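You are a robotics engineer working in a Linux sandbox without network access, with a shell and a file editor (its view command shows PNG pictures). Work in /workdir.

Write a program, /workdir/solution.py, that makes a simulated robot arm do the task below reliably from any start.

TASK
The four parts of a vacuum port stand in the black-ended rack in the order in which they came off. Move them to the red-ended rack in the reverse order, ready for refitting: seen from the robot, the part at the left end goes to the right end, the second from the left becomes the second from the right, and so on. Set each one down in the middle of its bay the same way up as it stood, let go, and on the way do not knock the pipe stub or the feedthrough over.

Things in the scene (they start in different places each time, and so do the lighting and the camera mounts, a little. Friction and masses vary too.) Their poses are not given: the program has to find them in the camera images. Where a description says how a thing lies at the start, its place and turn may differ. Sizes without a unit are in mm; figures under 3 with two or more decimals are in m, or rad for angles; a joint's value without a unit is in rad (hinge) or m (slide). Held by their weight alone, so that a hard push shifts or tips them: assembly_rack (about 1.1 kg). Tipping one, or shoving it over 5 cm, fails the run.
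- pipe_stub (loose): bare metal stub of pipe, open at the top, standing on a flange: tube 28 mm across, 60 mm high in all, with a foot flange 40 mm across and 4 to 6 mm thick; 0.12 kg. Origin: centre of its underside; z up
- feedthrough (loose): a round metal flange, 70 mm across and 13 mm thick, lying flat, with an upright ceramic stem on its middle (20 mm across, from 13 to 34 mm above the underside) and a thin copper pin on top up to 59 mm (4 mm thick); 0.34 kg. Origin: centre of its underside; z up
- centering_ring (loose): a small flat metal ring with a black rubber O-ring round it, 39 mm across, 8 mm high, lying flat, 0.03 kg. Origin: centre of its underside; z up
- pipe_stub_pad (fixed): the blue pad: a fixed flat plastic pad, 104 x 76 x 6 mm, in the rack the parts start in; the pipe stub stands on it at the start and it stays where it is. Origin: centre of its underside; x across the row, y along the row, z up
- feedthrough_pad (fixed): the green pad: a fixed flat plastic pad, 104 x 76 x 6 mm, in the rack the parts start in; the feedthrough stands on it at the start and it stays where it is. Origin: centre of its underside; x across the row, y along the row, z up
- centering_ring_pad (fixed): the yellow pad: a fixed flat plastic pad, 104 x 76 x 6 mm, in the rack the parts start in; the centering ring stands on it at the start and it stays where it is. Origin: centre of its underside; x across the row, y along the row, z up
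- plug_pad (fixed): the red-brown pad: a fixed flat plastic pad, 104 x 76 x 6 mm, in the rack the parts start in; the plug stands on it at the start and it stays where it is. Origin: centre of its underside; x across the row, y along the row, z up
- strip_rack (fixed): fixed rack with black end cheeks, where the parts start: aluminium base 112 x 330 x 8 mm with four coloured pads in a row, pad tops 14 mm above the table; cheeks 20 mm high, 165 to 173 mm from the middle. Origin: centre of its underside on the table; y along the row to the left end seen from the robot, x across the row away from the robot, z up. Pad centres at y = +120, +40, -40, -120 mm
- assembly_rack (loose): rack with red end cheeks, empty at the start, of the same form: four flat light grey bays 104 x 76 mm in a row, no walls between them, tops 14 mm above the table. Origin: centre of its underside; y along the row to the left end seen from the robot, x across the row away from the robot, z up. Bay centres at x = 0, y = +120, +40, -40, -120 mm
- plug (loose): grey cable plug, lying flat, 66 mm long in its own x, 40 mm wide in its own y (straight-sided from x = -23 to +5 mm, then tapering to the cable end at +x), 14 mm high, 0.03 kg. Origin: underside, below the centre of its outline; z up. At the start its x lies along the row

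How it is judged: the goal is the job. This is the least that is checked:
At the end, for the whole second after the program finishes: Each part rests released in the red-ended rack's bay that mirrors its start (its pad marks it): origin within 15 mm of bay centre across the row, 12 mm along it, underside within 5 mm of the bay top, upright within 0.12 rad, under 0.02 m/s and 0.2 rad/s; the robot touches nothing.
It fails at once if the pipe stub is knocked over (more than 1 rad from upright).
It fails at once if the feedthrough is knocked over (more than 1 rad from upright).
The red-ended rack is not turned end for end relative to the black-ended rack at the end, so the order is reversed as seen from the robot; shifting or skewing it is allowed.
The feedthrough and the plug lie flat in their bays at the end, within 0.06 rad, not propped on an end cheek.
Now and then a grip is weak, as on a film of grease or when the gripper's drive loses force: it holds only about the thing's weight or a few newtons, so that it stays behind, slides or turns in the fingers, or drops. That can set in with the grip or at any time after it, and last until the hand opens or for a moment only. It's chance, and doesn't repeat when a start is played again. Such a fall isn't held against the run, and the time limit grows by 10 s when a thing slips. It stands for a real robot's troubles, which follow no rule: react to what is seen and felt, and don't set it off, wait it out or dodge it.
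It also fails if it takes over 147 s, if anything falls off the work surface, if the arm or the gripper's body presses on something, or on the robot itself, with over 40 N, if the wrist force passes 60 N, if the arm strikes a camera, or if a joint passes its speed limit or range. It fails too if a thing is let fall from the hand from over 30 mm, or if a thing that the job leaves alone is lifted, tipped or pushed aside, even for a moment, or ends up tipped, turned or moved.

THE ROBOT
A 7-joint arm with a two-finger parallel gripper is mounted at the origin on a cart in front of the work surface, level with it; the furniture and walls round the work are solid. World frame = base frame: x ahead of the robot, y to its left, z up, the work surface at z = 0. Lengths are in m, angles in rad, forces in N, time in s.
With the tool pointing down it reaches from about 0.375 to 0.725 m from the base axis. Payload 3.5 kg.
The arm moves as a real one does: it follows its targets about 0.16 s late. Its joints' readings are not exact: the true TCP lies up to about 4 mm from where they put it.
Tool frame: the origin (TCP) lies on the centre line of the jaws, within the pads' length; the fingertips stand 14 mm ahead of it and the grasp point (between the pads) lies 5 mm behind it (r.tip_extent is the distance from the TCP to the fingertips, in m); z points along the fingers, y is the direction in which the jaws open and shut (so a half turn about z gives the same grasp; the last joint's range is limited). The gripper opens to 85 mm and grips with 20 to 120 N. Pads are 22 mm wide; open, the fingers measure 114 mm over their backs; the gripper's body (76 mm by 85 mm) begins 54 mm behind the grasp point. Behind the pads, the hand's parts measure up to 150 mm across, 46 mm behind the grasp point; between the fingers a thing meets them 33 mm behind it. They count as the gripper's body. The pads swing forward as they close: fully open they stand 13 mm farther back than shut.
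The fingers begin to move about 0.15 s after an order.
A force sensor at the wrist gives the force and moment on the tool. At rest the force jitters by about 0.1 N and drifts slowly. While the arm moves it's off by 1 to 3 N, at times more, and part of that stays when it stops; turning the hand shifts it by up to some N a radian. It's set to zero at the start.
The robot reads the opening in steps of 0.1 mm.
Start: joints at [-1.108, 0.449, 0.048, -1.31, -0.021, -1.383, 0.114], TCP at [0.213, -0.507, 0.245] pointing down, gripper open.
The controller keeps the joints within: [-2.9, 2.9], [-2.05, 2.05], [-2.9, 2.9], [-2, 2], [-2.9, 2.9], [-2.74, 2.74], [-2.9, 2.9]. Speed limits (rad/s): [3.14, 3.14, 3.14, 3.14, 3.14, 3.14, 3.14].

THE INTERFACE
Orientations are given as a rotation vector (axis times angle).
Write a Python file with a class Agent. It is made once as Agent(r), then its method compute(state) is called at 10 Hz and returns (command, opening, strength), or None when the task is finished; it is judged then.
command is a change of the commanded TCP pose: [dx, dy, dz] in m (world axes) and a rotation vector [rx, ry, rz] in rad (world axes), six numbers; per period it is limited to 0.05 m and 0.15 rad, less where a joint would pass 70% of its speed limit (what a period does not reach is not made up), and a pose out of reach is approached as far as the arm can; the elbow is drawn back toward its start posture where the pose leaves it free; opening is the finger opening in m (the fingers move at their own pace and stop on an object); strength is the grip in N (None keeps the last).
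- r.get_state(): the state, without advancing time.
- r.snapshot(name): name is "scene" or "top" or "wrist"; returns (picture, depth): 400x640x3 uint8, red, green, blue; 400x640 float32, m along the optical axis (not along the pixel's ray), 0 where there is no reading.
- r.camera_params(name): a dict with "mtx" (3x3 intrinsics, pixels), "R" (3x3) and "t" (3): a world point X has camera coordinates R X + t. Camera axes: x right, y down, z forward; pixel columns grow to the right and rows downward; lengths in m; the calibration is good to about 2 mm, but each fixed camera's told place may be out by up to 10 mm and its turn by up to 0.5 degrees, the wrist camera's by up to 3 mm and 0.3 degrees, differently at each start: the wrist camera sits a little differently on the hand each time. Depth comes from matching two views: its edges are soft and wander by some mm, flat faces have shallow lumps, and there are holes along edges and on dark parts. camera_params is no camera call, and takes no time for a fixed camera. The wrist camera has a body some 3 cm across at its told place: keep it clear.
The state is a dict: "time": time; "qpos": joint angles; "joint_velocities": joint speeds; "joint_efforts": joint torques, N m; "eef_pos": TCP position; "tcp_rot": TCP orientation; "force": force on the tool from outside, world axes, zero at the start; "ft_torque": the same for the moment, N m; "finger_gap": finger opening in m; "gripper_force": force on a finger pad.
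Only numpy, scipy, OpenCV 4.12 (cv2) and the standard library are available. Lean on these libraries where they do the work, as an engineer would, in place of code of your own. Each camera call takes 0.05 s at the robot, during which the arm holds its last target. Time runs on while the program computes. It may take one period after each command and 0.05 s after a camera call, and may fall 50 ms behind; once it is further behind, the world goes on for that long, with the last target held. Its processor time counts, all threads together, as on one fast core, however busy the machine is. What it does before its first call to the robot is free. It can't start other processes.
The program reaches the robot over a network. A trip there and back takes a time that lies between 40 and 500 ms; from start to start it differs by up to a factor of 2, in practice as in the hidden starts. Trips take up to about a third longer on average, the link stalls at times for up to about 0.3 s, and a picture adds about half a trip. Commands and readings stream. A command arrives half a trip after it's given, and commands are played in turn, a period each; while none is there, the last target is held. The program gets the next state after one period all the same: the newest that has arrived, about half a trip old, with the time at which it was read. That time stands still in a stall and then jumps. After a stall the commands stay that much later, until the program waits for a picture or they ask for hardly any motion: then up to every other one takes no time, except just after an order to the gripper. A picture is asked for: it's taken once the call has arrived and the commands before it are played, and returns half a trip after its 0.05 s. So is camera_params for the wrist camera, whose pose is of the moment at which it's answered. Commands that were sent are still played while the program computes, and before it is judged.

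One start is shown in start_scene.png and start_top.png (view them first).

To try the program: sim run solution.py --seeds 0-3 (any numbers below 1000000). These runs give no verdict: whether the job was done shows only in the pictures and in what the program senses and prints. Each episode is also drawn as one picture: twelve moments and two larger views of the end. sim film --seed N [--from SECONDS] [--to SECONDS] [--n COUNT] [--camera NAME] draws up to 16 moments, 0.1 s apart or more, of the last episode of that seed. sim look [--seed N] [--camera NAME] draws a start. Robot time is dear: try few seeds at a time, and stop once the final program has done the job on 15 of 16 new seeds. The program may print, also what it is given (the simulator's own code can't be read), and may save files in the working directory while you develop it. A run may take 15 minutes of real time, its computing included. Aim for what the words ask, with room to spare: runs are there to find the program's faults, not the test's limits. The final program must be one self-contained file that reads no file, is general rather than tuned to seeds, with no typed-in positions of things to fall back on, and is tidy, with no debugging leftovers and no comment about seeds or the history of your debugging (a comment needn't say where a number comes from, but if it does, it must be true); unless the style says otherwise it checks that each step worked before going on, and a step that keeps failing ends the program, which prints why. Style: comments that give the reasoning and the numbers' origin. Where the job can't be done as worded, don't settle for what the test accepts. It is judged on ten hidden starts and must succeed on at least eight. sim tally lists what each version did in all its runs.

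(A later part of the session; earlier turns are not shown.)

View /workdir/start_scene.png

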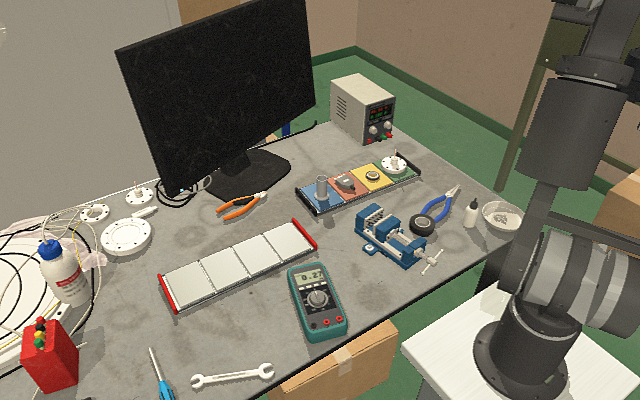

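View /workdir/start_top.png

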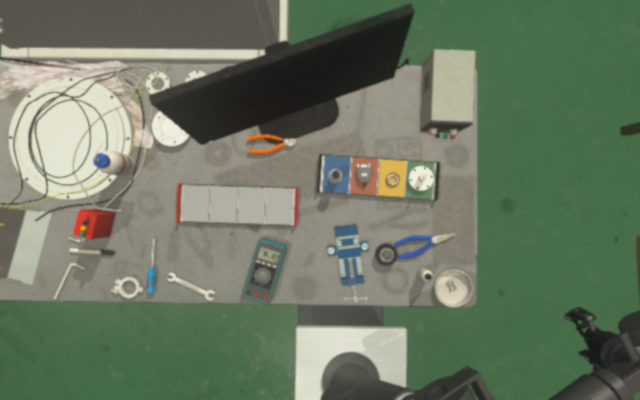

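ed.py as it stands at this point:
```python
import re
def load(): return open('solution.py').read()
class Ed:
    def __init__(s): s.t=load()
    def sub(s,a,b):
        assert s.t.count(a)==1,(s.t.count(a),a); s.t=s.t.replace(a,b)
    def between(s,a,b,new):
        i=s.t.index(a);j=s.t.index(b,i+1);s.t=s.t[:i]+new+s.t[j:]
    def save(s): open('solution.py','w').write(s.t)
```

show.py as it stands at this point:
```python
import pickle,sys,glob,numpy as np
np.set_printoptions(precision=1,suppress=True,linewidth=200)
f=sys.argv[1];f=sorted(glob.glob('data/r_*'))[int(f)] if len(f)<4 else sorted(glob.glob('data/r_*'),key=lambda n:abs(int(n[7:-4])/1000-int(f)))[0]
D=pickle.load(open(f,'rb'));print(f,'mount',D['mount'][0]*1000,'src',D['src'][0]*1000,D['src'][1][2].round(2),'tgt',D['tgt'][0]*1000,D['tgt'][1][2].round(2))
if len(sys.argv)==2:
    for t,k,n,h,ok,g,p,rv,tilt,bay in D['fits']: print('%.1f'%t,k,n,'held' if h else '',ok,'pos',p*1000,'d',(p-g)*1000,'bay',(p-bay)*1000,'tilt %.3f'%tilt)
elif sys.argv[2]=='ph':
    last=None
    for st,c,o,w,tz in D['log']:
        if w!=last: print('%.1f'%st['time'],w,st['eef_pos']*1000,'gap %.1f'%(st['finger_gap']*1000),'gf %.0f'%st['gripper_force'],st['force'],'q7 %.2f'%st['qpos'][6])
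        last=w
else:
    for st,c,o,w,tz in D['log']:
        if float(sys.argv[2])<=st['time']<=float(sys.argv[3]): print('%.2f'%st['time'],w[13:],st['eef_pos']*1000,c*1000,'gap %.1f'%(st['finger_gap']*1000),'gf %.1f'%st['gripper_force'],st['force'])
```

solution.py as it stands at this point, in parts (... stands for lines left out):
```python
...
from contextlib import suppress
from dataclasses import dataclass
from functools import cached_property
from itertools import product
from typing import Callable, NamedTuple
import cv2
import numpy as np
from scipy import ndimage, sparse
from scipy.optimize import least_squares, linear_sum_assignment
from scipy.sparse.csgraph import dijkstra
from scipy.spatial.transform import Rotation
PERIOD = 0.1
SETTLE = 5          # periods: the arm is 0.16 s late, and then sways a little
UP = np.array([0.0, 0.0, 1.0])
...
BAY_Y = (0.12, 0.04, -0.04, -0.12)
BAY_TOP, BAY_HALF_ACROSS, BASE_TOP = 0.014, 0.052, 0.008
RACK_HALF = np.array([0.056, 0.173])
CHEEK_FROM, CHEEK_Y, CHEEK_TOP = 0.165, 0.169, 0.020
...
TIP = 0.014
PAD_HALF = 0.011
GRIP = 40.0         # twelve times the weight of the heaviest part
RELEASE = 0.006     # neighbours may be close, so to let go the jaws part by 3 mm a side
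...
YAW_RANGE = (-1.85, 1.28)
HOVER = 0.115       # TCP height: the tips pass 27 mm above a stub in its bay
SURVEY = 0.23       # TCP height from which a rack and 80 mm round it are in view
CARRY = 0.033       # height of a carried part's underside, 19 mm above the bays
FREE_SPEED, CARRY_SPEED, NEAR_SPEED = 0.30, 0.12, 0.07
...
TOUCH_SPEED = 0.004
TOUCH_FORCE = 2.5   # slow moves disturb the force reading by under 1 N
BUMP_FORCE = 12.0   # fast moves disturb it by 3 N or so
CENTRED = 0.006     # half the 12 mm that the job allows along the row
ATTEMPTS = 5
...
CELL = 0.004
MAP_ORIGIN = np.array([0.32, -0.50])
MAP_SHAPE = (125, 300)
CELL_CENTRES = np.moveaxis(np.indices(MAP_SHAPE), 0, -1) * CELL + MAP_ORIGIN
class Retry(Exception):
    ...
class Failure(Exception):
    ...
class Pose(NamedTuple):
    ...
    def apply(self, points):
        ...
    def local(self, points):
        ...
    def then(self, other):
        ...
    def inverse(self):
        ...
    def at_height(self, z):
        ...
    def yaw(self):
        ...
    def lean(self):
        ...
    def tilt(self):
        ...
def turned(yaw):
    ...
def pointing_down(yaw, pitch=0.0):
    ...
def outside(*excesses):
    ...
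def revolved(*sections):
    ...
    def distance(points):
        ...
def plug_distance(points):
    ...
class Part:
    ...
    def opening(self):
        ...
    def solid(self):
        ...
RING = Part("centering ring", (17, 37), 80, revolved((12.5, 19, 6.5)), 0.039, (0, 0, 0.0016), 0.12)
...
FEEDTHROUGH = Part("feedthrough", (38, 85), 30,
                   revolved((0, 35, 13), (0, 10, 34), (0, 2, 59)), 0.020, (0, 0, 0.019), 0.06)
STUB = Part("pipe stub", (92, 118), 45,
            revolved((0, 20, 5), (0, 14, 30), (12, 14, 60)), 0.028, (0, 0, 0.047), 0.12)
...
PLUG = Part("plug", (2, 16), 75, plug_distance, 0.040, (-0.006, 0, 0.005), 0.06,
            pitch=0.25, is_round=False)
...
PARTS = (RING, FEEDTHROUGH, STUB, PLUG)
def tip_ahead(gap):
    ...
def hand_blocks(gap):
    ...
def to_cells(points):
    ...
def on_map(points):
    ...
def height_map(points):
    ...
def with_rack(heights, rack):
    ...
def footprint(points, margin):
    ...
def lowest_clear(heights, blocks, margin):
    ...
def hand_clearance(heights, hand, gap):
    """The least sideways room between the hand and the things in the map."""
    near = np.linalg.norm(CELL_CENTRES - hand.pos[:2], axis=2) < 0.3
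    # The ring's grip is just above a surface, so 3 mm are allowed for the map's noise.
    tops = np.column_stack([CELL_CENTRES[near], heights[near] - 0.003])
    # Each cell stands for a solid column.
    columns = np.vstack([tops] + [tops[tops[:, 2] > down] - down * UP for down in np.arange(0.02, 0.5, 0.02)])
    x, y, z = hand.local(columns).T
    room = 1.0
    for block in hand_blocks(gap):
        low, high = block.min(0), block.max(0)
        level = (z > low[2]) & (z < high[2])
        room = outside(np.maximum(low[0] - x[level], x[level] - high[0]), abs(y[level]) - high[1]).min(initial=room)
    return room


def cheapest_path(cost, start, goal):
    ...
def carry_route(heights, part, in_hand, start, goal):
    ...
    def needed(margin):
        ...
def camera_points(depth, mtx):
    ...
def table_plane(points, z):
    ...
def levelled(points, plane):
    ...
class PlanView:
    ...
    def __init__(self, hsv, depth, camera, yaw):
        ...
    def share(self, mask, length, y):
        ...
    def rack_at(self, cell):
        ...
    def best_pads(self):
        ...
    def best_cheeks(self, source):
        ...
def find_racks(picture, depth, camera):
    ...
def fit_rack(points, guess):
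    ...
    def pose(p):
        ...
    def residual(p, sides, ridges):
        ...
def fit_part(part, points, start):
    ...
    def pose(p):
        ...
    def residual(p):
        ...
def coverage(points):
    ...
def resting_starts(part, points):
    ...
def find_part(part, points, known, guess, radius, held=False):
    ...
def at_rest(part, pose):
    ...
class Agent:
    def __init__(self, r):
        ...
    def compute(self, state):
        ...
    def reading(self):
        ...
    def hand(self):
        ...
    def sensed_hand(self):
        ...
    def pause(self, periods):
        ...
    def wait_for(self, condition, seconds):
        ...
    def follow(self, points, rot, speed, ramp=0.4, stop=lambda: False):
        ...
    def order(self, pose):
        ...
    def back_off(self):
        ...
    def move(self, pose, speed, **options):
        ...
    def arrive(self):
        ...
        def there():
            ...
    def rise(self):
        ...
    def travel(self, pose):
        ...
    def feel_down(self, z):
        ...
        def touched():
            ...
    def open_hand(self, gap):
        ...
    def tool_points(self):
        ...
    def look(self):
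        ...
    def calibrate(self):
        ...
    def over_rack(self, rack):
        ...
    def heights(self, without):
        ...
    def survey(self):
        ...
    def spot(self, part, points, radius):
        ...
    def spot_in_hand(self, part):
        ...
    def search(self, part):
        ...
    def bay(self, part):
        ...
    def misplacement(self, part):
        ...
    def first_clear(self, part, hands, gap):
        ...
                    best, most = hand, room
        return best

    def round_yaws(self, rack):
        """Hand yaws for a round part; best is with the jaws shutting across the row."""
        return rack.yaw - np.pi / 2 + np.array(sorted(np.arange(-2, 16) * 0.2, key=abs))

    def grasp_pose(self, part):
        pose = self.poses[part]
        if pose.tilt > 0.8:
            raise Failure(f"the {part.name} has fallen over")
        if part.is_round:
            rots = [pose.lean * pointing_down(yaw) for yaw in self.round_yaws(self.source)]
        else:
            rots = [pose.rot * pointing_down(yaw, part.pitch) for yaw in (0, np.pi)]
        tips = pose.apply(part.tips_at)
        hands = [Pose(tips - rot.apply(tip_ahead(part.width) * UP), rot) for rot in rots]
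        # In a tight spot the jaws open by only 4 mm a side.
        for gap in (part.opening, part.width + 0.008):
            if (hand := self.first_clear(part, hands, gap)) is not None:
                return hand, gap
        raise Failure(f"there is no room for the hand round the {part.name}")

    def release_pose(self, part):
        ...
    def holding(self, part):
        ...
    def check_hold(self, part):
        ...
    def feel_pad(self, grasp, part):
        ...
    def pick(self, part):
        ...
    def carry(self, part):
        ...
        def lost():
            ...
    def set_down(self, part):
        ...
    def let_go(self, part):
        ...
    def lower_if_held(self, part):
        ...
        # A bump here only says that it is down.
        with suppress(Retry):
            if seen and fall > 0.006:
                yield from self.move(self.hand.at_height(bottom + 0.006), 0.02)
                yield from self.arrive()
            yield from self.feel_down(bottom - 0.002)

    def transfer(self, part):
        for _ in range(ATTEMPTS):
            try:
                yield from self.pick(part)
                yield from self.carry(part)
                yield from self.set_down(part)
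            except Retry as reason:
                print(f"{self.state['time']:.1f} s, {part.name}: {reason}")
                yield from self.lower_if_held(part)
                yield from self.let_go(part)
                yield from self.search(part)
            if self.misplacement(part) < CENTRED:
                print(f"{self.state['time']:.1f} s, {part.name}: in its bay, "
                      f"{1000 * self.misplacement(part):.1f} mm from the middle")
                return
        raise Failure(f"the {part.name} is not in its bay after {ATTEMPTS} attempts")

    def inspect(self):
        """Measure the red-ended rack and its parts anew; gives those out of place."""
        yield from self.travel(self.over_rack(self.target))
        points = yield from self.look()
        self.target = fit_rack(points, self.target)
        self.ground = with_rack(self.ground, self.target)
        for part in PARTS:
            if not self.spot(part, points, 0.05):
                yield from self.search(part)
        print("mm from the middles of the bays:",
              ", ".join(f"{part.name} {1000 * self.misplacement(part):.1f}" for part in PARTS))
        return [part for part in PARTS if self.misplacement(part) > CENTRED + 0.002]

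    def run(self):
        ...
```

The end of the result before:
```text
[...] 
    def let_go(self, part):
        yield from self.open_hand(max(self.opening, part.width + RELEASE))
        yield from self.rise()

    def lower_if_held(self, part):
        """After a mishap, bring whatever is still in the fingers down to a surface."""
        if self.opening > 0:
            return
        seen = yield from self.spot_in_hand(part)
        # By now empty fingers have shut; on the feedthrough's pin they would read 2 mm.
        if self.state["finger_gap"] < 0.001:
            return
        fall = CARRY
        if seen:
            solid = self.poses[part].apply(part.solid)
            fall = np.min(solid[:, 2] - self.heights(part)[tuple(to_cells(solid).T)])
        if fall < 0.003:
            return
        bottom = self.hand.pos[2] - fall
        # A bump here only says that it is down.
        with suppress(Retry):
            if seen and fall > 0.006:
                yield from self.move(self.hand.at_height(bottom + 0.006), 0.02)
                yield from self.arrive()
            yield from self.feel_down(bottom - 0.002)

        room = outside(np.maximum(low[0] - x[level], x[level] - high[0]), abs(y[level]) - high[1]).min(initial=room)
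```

```bash
cd /workdir; cat > e10.py <<'E'
from ed import *
e=Ed()
e.sub('''        room = outside(np.maximum(low[0] - x[level], x[level] - high[0]), abs(y[level]) - high[1]).min(initial=room)
''','''        distances = outside(np.maximum(low[0] - x, x - high[0])[level], abs(y[level]) - high[1])
        room = distances.min(initial=room)
''')
e.sub('''    def grasp_pose(self, part):
''','''    def grasp_pose(self, part):
        """The hand's pose for gripping the part as it lies, and the opening to come in with."""
''')
e.sub('''    def transfer(self, part):
''','''    def transfer(self, part):
        """Bring one part to the middle of its bay, starting afresh from wherever it ends up."""
''')
e.sub('''        return [part for part in PARTS if self.mis''','''        # From this height the fits differ from the close ones by 2 mm or so.
        return [part for part in PARTS if self.mis''')
e.save()
E
python3 e10.py; tail -48 solution.py; sim run solution.py --seeds 2000-2003
```

```text
        with suppress(Retry):
            if seen and fall > 0.006:
                yield from self.move(self.hand.at_height(bottom + 0.006), 0.02)
                yield from self.arrive()
            yield from self.feel_down(bottom - 0.002)

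    def transfer(self, part):
        """Bring one part to the middle of its bay, starting afresh from wherever it ends up."""
        for _ in range(ATTEMPTS):
            try:
                yield from self.pick(part)
                yield from self.carry(part)
                yield from self.set_down(part)
            except Retry as reason:
                print(f"{self.state['time']:.1f} s, {part.name}: {reason}")
                yield from self.lower_if_held(part)
                yield from self.let_go(part)
                yield from self.search(part)
            if self.misplacement(part) < CENTRED:
                print(f"{self.state['time']:.1f} s, {part.name}: in its bay, "
                      f"{1000 * self.misplacement(part):.1f} mm from the middle")
                return
        raise Failure(f"the {part.name} is not in its bay after {ATTEMPTS} attempts")

    def inspect(self):
        """Measure the red-ended rack and its parts anew; gives those out of place."""
        yield from self.travel(self.over_rack(self.target))
        points = yield from self.look()
        self.target = fit_rack(points, self.target)
        self.ground = with_rack(self.ground, self.target)
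        for part in PARTS:
            if not self.spot(part, points, 0.05):
                yield from self.search(part)
        print("mm from the middles of the bays:",
              ", ".join(f"{part.name} {1000 * self.misplacement(part):.1f}" for part in PARTS))
        # From this height the fits differ from the close ones by 2 mm or so.
        return [part for part in PARTS if self.misplacement(part) > CENTRED + 0.002]

    def run(self):
        yield from self.survey()
        waiting = PARTS
        for _ in range(3):
            for part in waiting:
                yield from self.transfer(part)
            waiting = yield from self.inspect()
            if not waiting:
                return
        raise Failure("parts keep being found out of place")
seed 2000: ran (76.28 s, 0.62 s of it while the program computed)
  peaks (forces smoothed over 0.04 s; joint_speed as a share of its limit): {'wrist_N': 11.5, 'joint_speed': 0.53}
  printed:
    left to right: centering ring, plug, pipe stub, feedthrough
    24.0 s, centering ring: in its bay, 1.0 mm from the middle
    41.8 s, feedthrough: in its bay, 0.9 mm from the middle
    57.6 s, pipe stub: in its bay, 0.5 mm from the middle
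    72.5 s, plug: in its bay, 0.3 mm from the middle
    mm from the middles of the bays: centering ring 2.0, feedthrough 1.5, pipe stub 0.3, plug 1.1
    done at 74.7 s
seed 2001: ran (143.46 s, 1.1 s of it while the program computed)
  peaks (forces smoothed over 0.04 s; joint_speed as a share of its limit): {'wrist_N': 14.0, 'joint_speed': 0.52}
  printed:
    left to right: pipe stub, centering ring, feedthrough, plug
    15.6 s, centering ring: the hand did not reach its target
    45.6 s, centering ring: in its bay, 1.1 mm from the middle
    66.7 s, feedthrough: in its bay, 0.9 mm from the middle
    78.7 s, pipe stub: in its bay, 1.4 mm from the middle
    101.1 s, plug: in its bay, 1.8 mm from the middle
    mm from the middles of the bays: centering ring 5.8, feedthrough 9.1, pipe stub 7.8, plug 9.3
    114.9 s, feedthrough: in its bay, 0.8 mm from the middle
    125.9 s, plug: in its bay, 2.0 mm from the middle
    mm from the middles of the bays: centering ring 5.1, feedthrough 8.1, pipe stub 7.3, plug 7.7
    139.5 s, feedthrough: in its bay, 0.5 mm from the middle
    mm from the middles of the bays: centering ring 5.8, feedthrough 7.9, pipe stub 7.4, plug 8.7
    stopped at 141.8 s: parts keep being found out of place
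seed 2002: ran (86.65 s, 0.74 s of it while the program computed)
  peaks (forces smoothed over 0.04 s; joint_speed as a share of its limit): {'wrist_N': 7.71, 'joint_speed': 0.54}
  printed:
    left to right: pipe stub, centering ring, plug, feedthrough
    25.5 s, centering ring: in its bay, 0.7 mm from the middle
    43.2 s, feedthrough: in its bay, 0.3 mm from the middle
    56.2 s, pipe stub: in its bay, 0.5 mm from the middle
    62.5 s, plug: it has left the fingers
    82.6 s, plug: in its bay, 2.0 mm from the middle
    mm from the middles of the bays: centering ring 1.5, feedthrough 2.9, pipe stub 1.2, plug 2.7
    done at 84.9 s
seed 2003: ran (74.26 s, 0.72 s of it while the program computed)
  peaks (forces smoothed over 0.04 s; joint_speed as a share of its limit): {'wrist_N': 8.36, 'joint_speed': 0.53}
  printed:
    left to right: centering ring, feedthrough, plug, pipe stub
    22.9 s, centering ring: in its bay, 0.5 mm from the middle
    35.9 s, feedthrough: in its bay, 0.7 mm from the middle
    52.4 s, pipe stub: in its bay, 0.4 mm from the middle
    69.9 s, plug: in its bay, 0.6 mm from the middle
    mm from the middles of the bays: centering ring 3.7, feedthrough 2.1, pipe stub 2.2, plug 3.0
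    done at 72.3 s
seed 2000 drawn, picture: /workdir/pics/film_27_2000.png
seed 2001 drawn, picture: /workdir/pics/film_27_2001.png
seed 2002 drawn, picture: /workdir/pics/film_27_2002.png
seed 2003 drawn, picture: /workdir/pics/film_27_2003.png
4 run
```

View /workdir/pics/film_27_2001.png

```bash
cd /workdir; cat > tail_stop.py <<'E'

_D=Agent
class Agent(_D):
    def transfer(s,part):
        if part is not RING: raise Failure('enough')
        yield from _D.transfer(s,part)
E
cat solution.py tail_log.py tail_stop.py > short.py; sim run short.py --seeds 2001; python3 show.py -1; python3 show.py -1 0 18 | awk 'NR%3==0'
```

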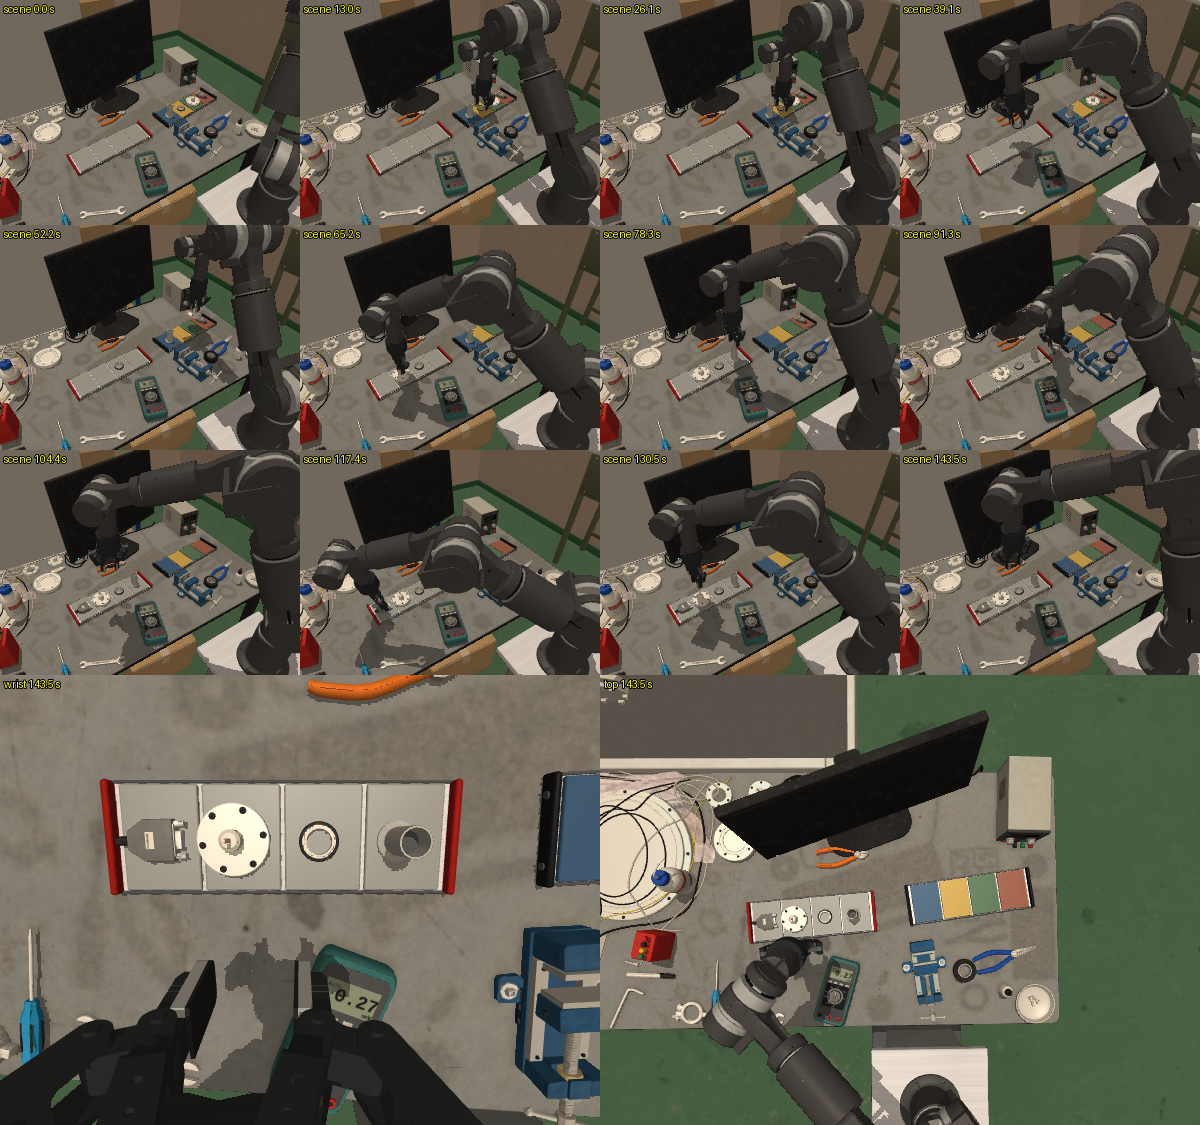

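```text
seed 2001: ran (46.98 s, 0.29 s of it while the program computed)
  peaks (forces smoothed over 0.04 s; joint_speed as a share of its limit): {'wrist_N': 13.17, 'joint_speed': 0.39}
  printed:
    left to right: pipe stub, centering ring, feedthrough, plug
    15.6 s, centering ring: the hand did not reach its target
    45.6 s, centering ring: in its bay, 0.6 mm from the middle
    stopped at 45.5 s: enough
    log 1799226277
seed 2001 drawn, picture: /workdir/pics/film_28_2001.png
1 run
data/r_1799226277325.pkl mount [  89.    16.5 -128.2] src [ 572.8 -108.4    0. ] 0.14 tgt [517.5 326.    0. ] 0.09
10.5 4 centering ring  True pos [563.8 -75.3  14. ] d [ 1.5 -6.3  0. ] bay [  42.7 -361.4    0. ] tilt 0.000
18.9 5 centering ring  True pos [562.8 -67.9  14. ] d [-1.   7.4  0. ] bay [  41.7 -354.     0. ] tilt 0.000
21.3 6 centering ring  True pos [564.3 -74.9  14. ] d [ 1.5 -7.   0. ] bay [  43.2 -361.     0. ] tilt 0.000
28.4 7 centering ring held True pos [566.8 -74.   32.6] d [ 2.5  0.8 -0.4] bay [  45.7 -360.2   18.6] tilt 0.026
34.8 8 centering ring held True pos [519.1 285.7 220.6] d [-2.  -0.4  0.2] bay [ -2.   -0.4 206.6] tilt 0.040
45.6 9 centering ring  True pos [520.5 286.1  14. ] d [-0.6  0.   0. ] bay [-0.6  0.   0. ] tilt 0.000
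0.30 avel/move/follow [ 213.  -507.1  243. ] [ 219.1 -485.7  242.6] gap 85.4 gf 0.0 [-0.  -0.1  0. ]
0.58 avel/move/follow [ 217.6 -488.1  243.5] [ 241.8 -407.1  241.4] gap 62.7 gf 0.0 [-1.4 -2.5  0.2]
0.90 avel/move/follow [ 240.2 -410.9  243.5] [ 266.5 -321.3  240.1] gap 55.0 gf 0.0 [-0.5 -1.3  0.6]
1.20 avel/move/follow [ 264.7 -325.4  242.3] [ 291.1 -235.6  238.7] gap 55.0 gf 0.0 [ 2.7 -0.5  1. ]
1.48 avel/move/follow [ 287.9 -244.9  241.1] [ 315.8 -149.9  237.4] gap 55.0 gf 0.0 [-1.4 -0.6  0.7]
1.80 avel/move/follow [ 313.6 -154.9  239.6] [340.5 -64.1 236. ] gap 55.0 gf 0.0 [-1.  -1.   0.1]
2.10 avel/move/follow [337.9 -69.7 238.7] [365.2  21.6 234.7] gap 55.0 gf 0.0 [ 0.2 -0.5 -0.5]
2.39 avel/move/follow [360.   11.7 236.4] [389.9 107.3 233.4] gap 55.0 gf 0.0 [-0.6 -2.1  1.1]
2.70 avel/move/follow [378.3  75.2 235.7] [414.6 193.  232. ] gap 55.0 gf 0.0 [-0.3 -2.2 -0.5]
3.00 avel/move/follow [398.6 134.3 235.2] [439.2 278.8 230.7] gap 55.0 gf 0.0 [-0.5  0.  -1.3]
3.30 avel/move/follow [424.3 219.9 234. ] [451.6 321.6 230. ] gap 55.0 gf 0.0 [-1.1 -2.6 -1.1]
3.60 librate/pause [443.8 298.8 232.5] [451.6 321.6 230. ] gap 55.0 gf 0.0 [-0.1 -2.9 -0.1]
3.90 librate/tool_points/pause [450.5 321.2 232.4] [451.6 321.6 230. ] gap 55.0 gf 0.0 [-0.9 -2.6 -0.1]
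4.45 librate/tool_points/pause [451.4 320.4 232.3] [451.6 321.6 230. ] gap 55.0 gf 0.0 [-0.5 -2.4 -0.2]
4.88 ok/tool_points/pause [449.5 323.9 232.3] [449.9 323.3 232.3] gap 55.0 gf 0.0 [-0.9 -2.  -0.1]
5.19 ok/tool_points/pause [451.3 321.3 232.3] [449.9 323.3 232.3] gap 55.0 gf 0.0 [-0.6 -2.3 -0. ]
5.64 avel/move/follow [451.2 321.3 232.3] [455.6 279.8 232.1] gap 55.0 gf 0.0 [-0.9 -2.3 -0.1]
5.93 avel/move/follow [456.4 283.5 231.7] [467.  192.8 231.9] gap 55.0 gf 0.0 [-1.3 -1.8  0.1]
6.24 avel/move/follow [468.6 197.6 231.9] [478.4 105.8 231.6] gap 55.0 gf 0.0 [-0.3 -1.   0.7]
6.55 avel/move/follow [480.5 108.2 231.7] [489.8  18.7 231.4] gap 55.0 gf 0.0 [ 0.9 -1.4 -0.7]
6.84 avel/move/follow [490.9  23.5 231.7] [501.2 -68.3 231.1] gap 55.0 gf 0.0 [ 0.9 -4.  -0.9]
7.14 avel/move/follow [502.1 -63.1 231.6] [ 506.9 -111.8  231. ] gap 55.0 gf 0.0 [-0.2 -2.1  0.6]
7.45 ok/tool_points/pause [ 507.  -111.8  231.4] [ 506.9 -111.8  231. ] gap 55.0 gf 0.0 [-0.  -2.7 -0.9]
7.74 transfer/pick/travel/move/follow [ 508.1 -113.4  231.1] [ 507.9 -111.1  229.1] gap 55.0 gf 0.0 [-0.7 -2.5  0. ]
8.33 transfer/pick/travel/move/follow [ 509.1 -112.9  229.8] [ 516.2 -104.7  211.9] gap 55.0 gf 0.0 [-1.  -2.4 -0.8]
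8.64 transfer/pick/travel/move/follow [ 515.9 -106.6  212.9] [527.2 -96.1 188.9] gap 55.0 gf 0.0 [-1.  -1.5 -0.1]
8.94 transfer/pick/travel/move/follow [526.8 -98.4 190.2] [538.3 -87.6 165.9] gap 55.0 gf 0.0 [-0.5 -2.3 -0.2]
9.24 transfer/pick/travel/move/follow [538.2 -89.9 167.2] [549.3 -79.  142.9] gap 55.0 gf 0.0 [ 0.1 -0.1  0.1]
9.53 transfer/pick/travel/move/follow [549.4 -81.5 144.9] [559.5 -71.2 121.8] gap 55.0 gf 0.0 [1.  0.8 0.3]
9.83 transfer/pick/look/tool_points/pause [559.6 -72.9 123.7] [562.2 -69.  116.1] gap 55.0 gf 0.0 [-0.3  0.2  0.5]
10.13 transfer/pick/look/tool_points/pause [563.4 -68.9 116.3] [562.2 -69.  116.1] gap 55.0 gf 0.0 [ 0.7  0.6 -0. ]
10.59 transfer/pick/move/follow [563.7 -71.  115.9] [562.6 -70.6 104.6] gap 55.0 gf 0.0 [0.6 0.1 0.2]
10.88 transfer/pick/move/follow [564.3 -72.1 108.8] [563.7 -74.8  74. ] gap 55.0 gf 0.0 [ 0.7 -0.1  0. ]
11.19 transfer/pick/feel_pad/move/follow [564.7 -75.   84.5] [563.8 -75.3  65.1] gap 55.0 gf 0.0 [1.2 1.1 0.3]
11.48 transfer/pick/feel_pad/move/follow [564.8 -79.1  69.2] [563.8 -75.3  46.3] gap 55.0 gf 0.0 [ 1.   0.2 -0.1]
11.79 transfer/pick/feel_pad/move/follow [565.1 -77.1  54.2] [563.8 -75.3  30.9] gap 55.0 gf 0.0 [ 0.5  0.1 -0.3]
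12.08 transfer/pick/feel_pad/arrive/wait_for [565.  -76.8  36.1] [563.8 -75.3  29.2] gap 55.0 gf 0.0 [ 0.6  0.2 -0.1]
12.38 transfer/pick/feel_pad/arrive/wait_for [565.  -77.1  29.5] [563.8 -75.3  29.2] gap 55.0 gf 0.0 [ 0.8  0.3 -0. ]
12.69 transfer/pick/feel_pad/arrive/wait_for [564.4 -77.1  27.8] [563.8 -75.3  29.2] gap 55.0 gf 0.0 [0.6 0.2 0. ]
12.98 transfer/pick/feel_pad/arrive/wait_for [564.8 -77.1  28.7] [563.8 -75.3  29.2] gap 55.0 gf 0.0 [0.6 0.  0. ]
13.28 transfer/pick/feel_pad/arrive/wait_for [565.  -77.1  29.2] [563.8 -75.3  29.2] gap 55.0 gf 0.0 [ 0.5 -0.   0.1]
13.59 transfer/pick/feel_pad/arrive/wait_for [565.  -77.2  29.3] [563.8 -75.3  29.2] gap 55.0 gf 0.0 [ 0.8 -0.   0.1]
13.89 transfer/pick/feel_pad/arrive/wait_for [565.  -77.2  29.3] [563.8 -75.3  29.2] gap 55.0 gf 0.0 [ 0.7 -0.1 -0. ]
14.19 transfer/pick/feel_pad/arrive/wait_for [565.  -77.2  29.3] [563.8 -75.3  29.2] gap 55.0 gf 0.0 [ 0.6  0.  -0.2]
14.48 transfer/pick/feel_pad/arrive/back_off [565.  -77.1  29.3] [564.2 -75.9  29.2] gap 55.0 gf 0.0 [ 0.8  0.  -0. ]
14.79 transfer/pick/feel_pad/arrive/back_off/pause [565.  -77.1  29.3] [565.  -77.1  29.3] gap 55.0 gf 0.0 [ 0.8  0.1 -0. ]
15.08 transfer/pick/feel_pad/arrive/back_off/pause [565.3 -78.3  29.1] [565.  -77.1  29.3] gap 55.0 gf 0.0 [0.8 0.2 0.2]
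15.39 transfer/pick/feel_pad/arrive/back_off/pause [566.1 -79.3  29.4] [565.  -77.1  29.3] gap 55.0 gf 0.0 [0.9 0.4 0.1]
15.69 transfer/let_go/rise/move/follow [566.4 -79.   29.2] [565.  -77.1  43.6] gap 55.0 gf 0.0 [0.9 0.3 0.1]
15.99 transfer/let_go/rise/move/follow [566.1 -78.9  31. ] [565.  -77.1  86.5] gap 55.0 gf 0.0 [ 0.6  0.2 -0.5]
16.29 transfer/let_go/rise/move/follow [566.4 -79.   61.8] [565.  -77.1 115.1] gap 55.0 gf 0.0 [ 0.5 -0.2 -0.2]
16.59 transfer/search/travel/move/follow [566.7 -79.  102.4] [558.1 -77.6 127.5] gap 55.0 gf 0.0 [ 1.4 -0.7  0.8]
16.89 transfer/search/travel/move/follow [565.6 -79.2 119.4] [544.1 -78.4 152.1] gap 55.0 gf 0.0 [0.9 0.2 0.1]
17.19 transfer/search/travel/move/follow [554.2 -79.8 138.9] [530.2 -79.3 176.7] gap 55.0 gf 0.0 [0.9 0.6 0.3]
17.48 transfer/search/travel/move/follow [539.3 -80.7 162.8] [516.3 -80.1 201.4] gap 55.0 gf 0.0 [-0.4 -1.8 -0.4]
17.78 transfer/search/travel/move/follow [525.5 -82.  187.6] [503.5 -80.9 224. ] gap 55.0 gf 0.0 [-0.8 -1.2  0.3]
```

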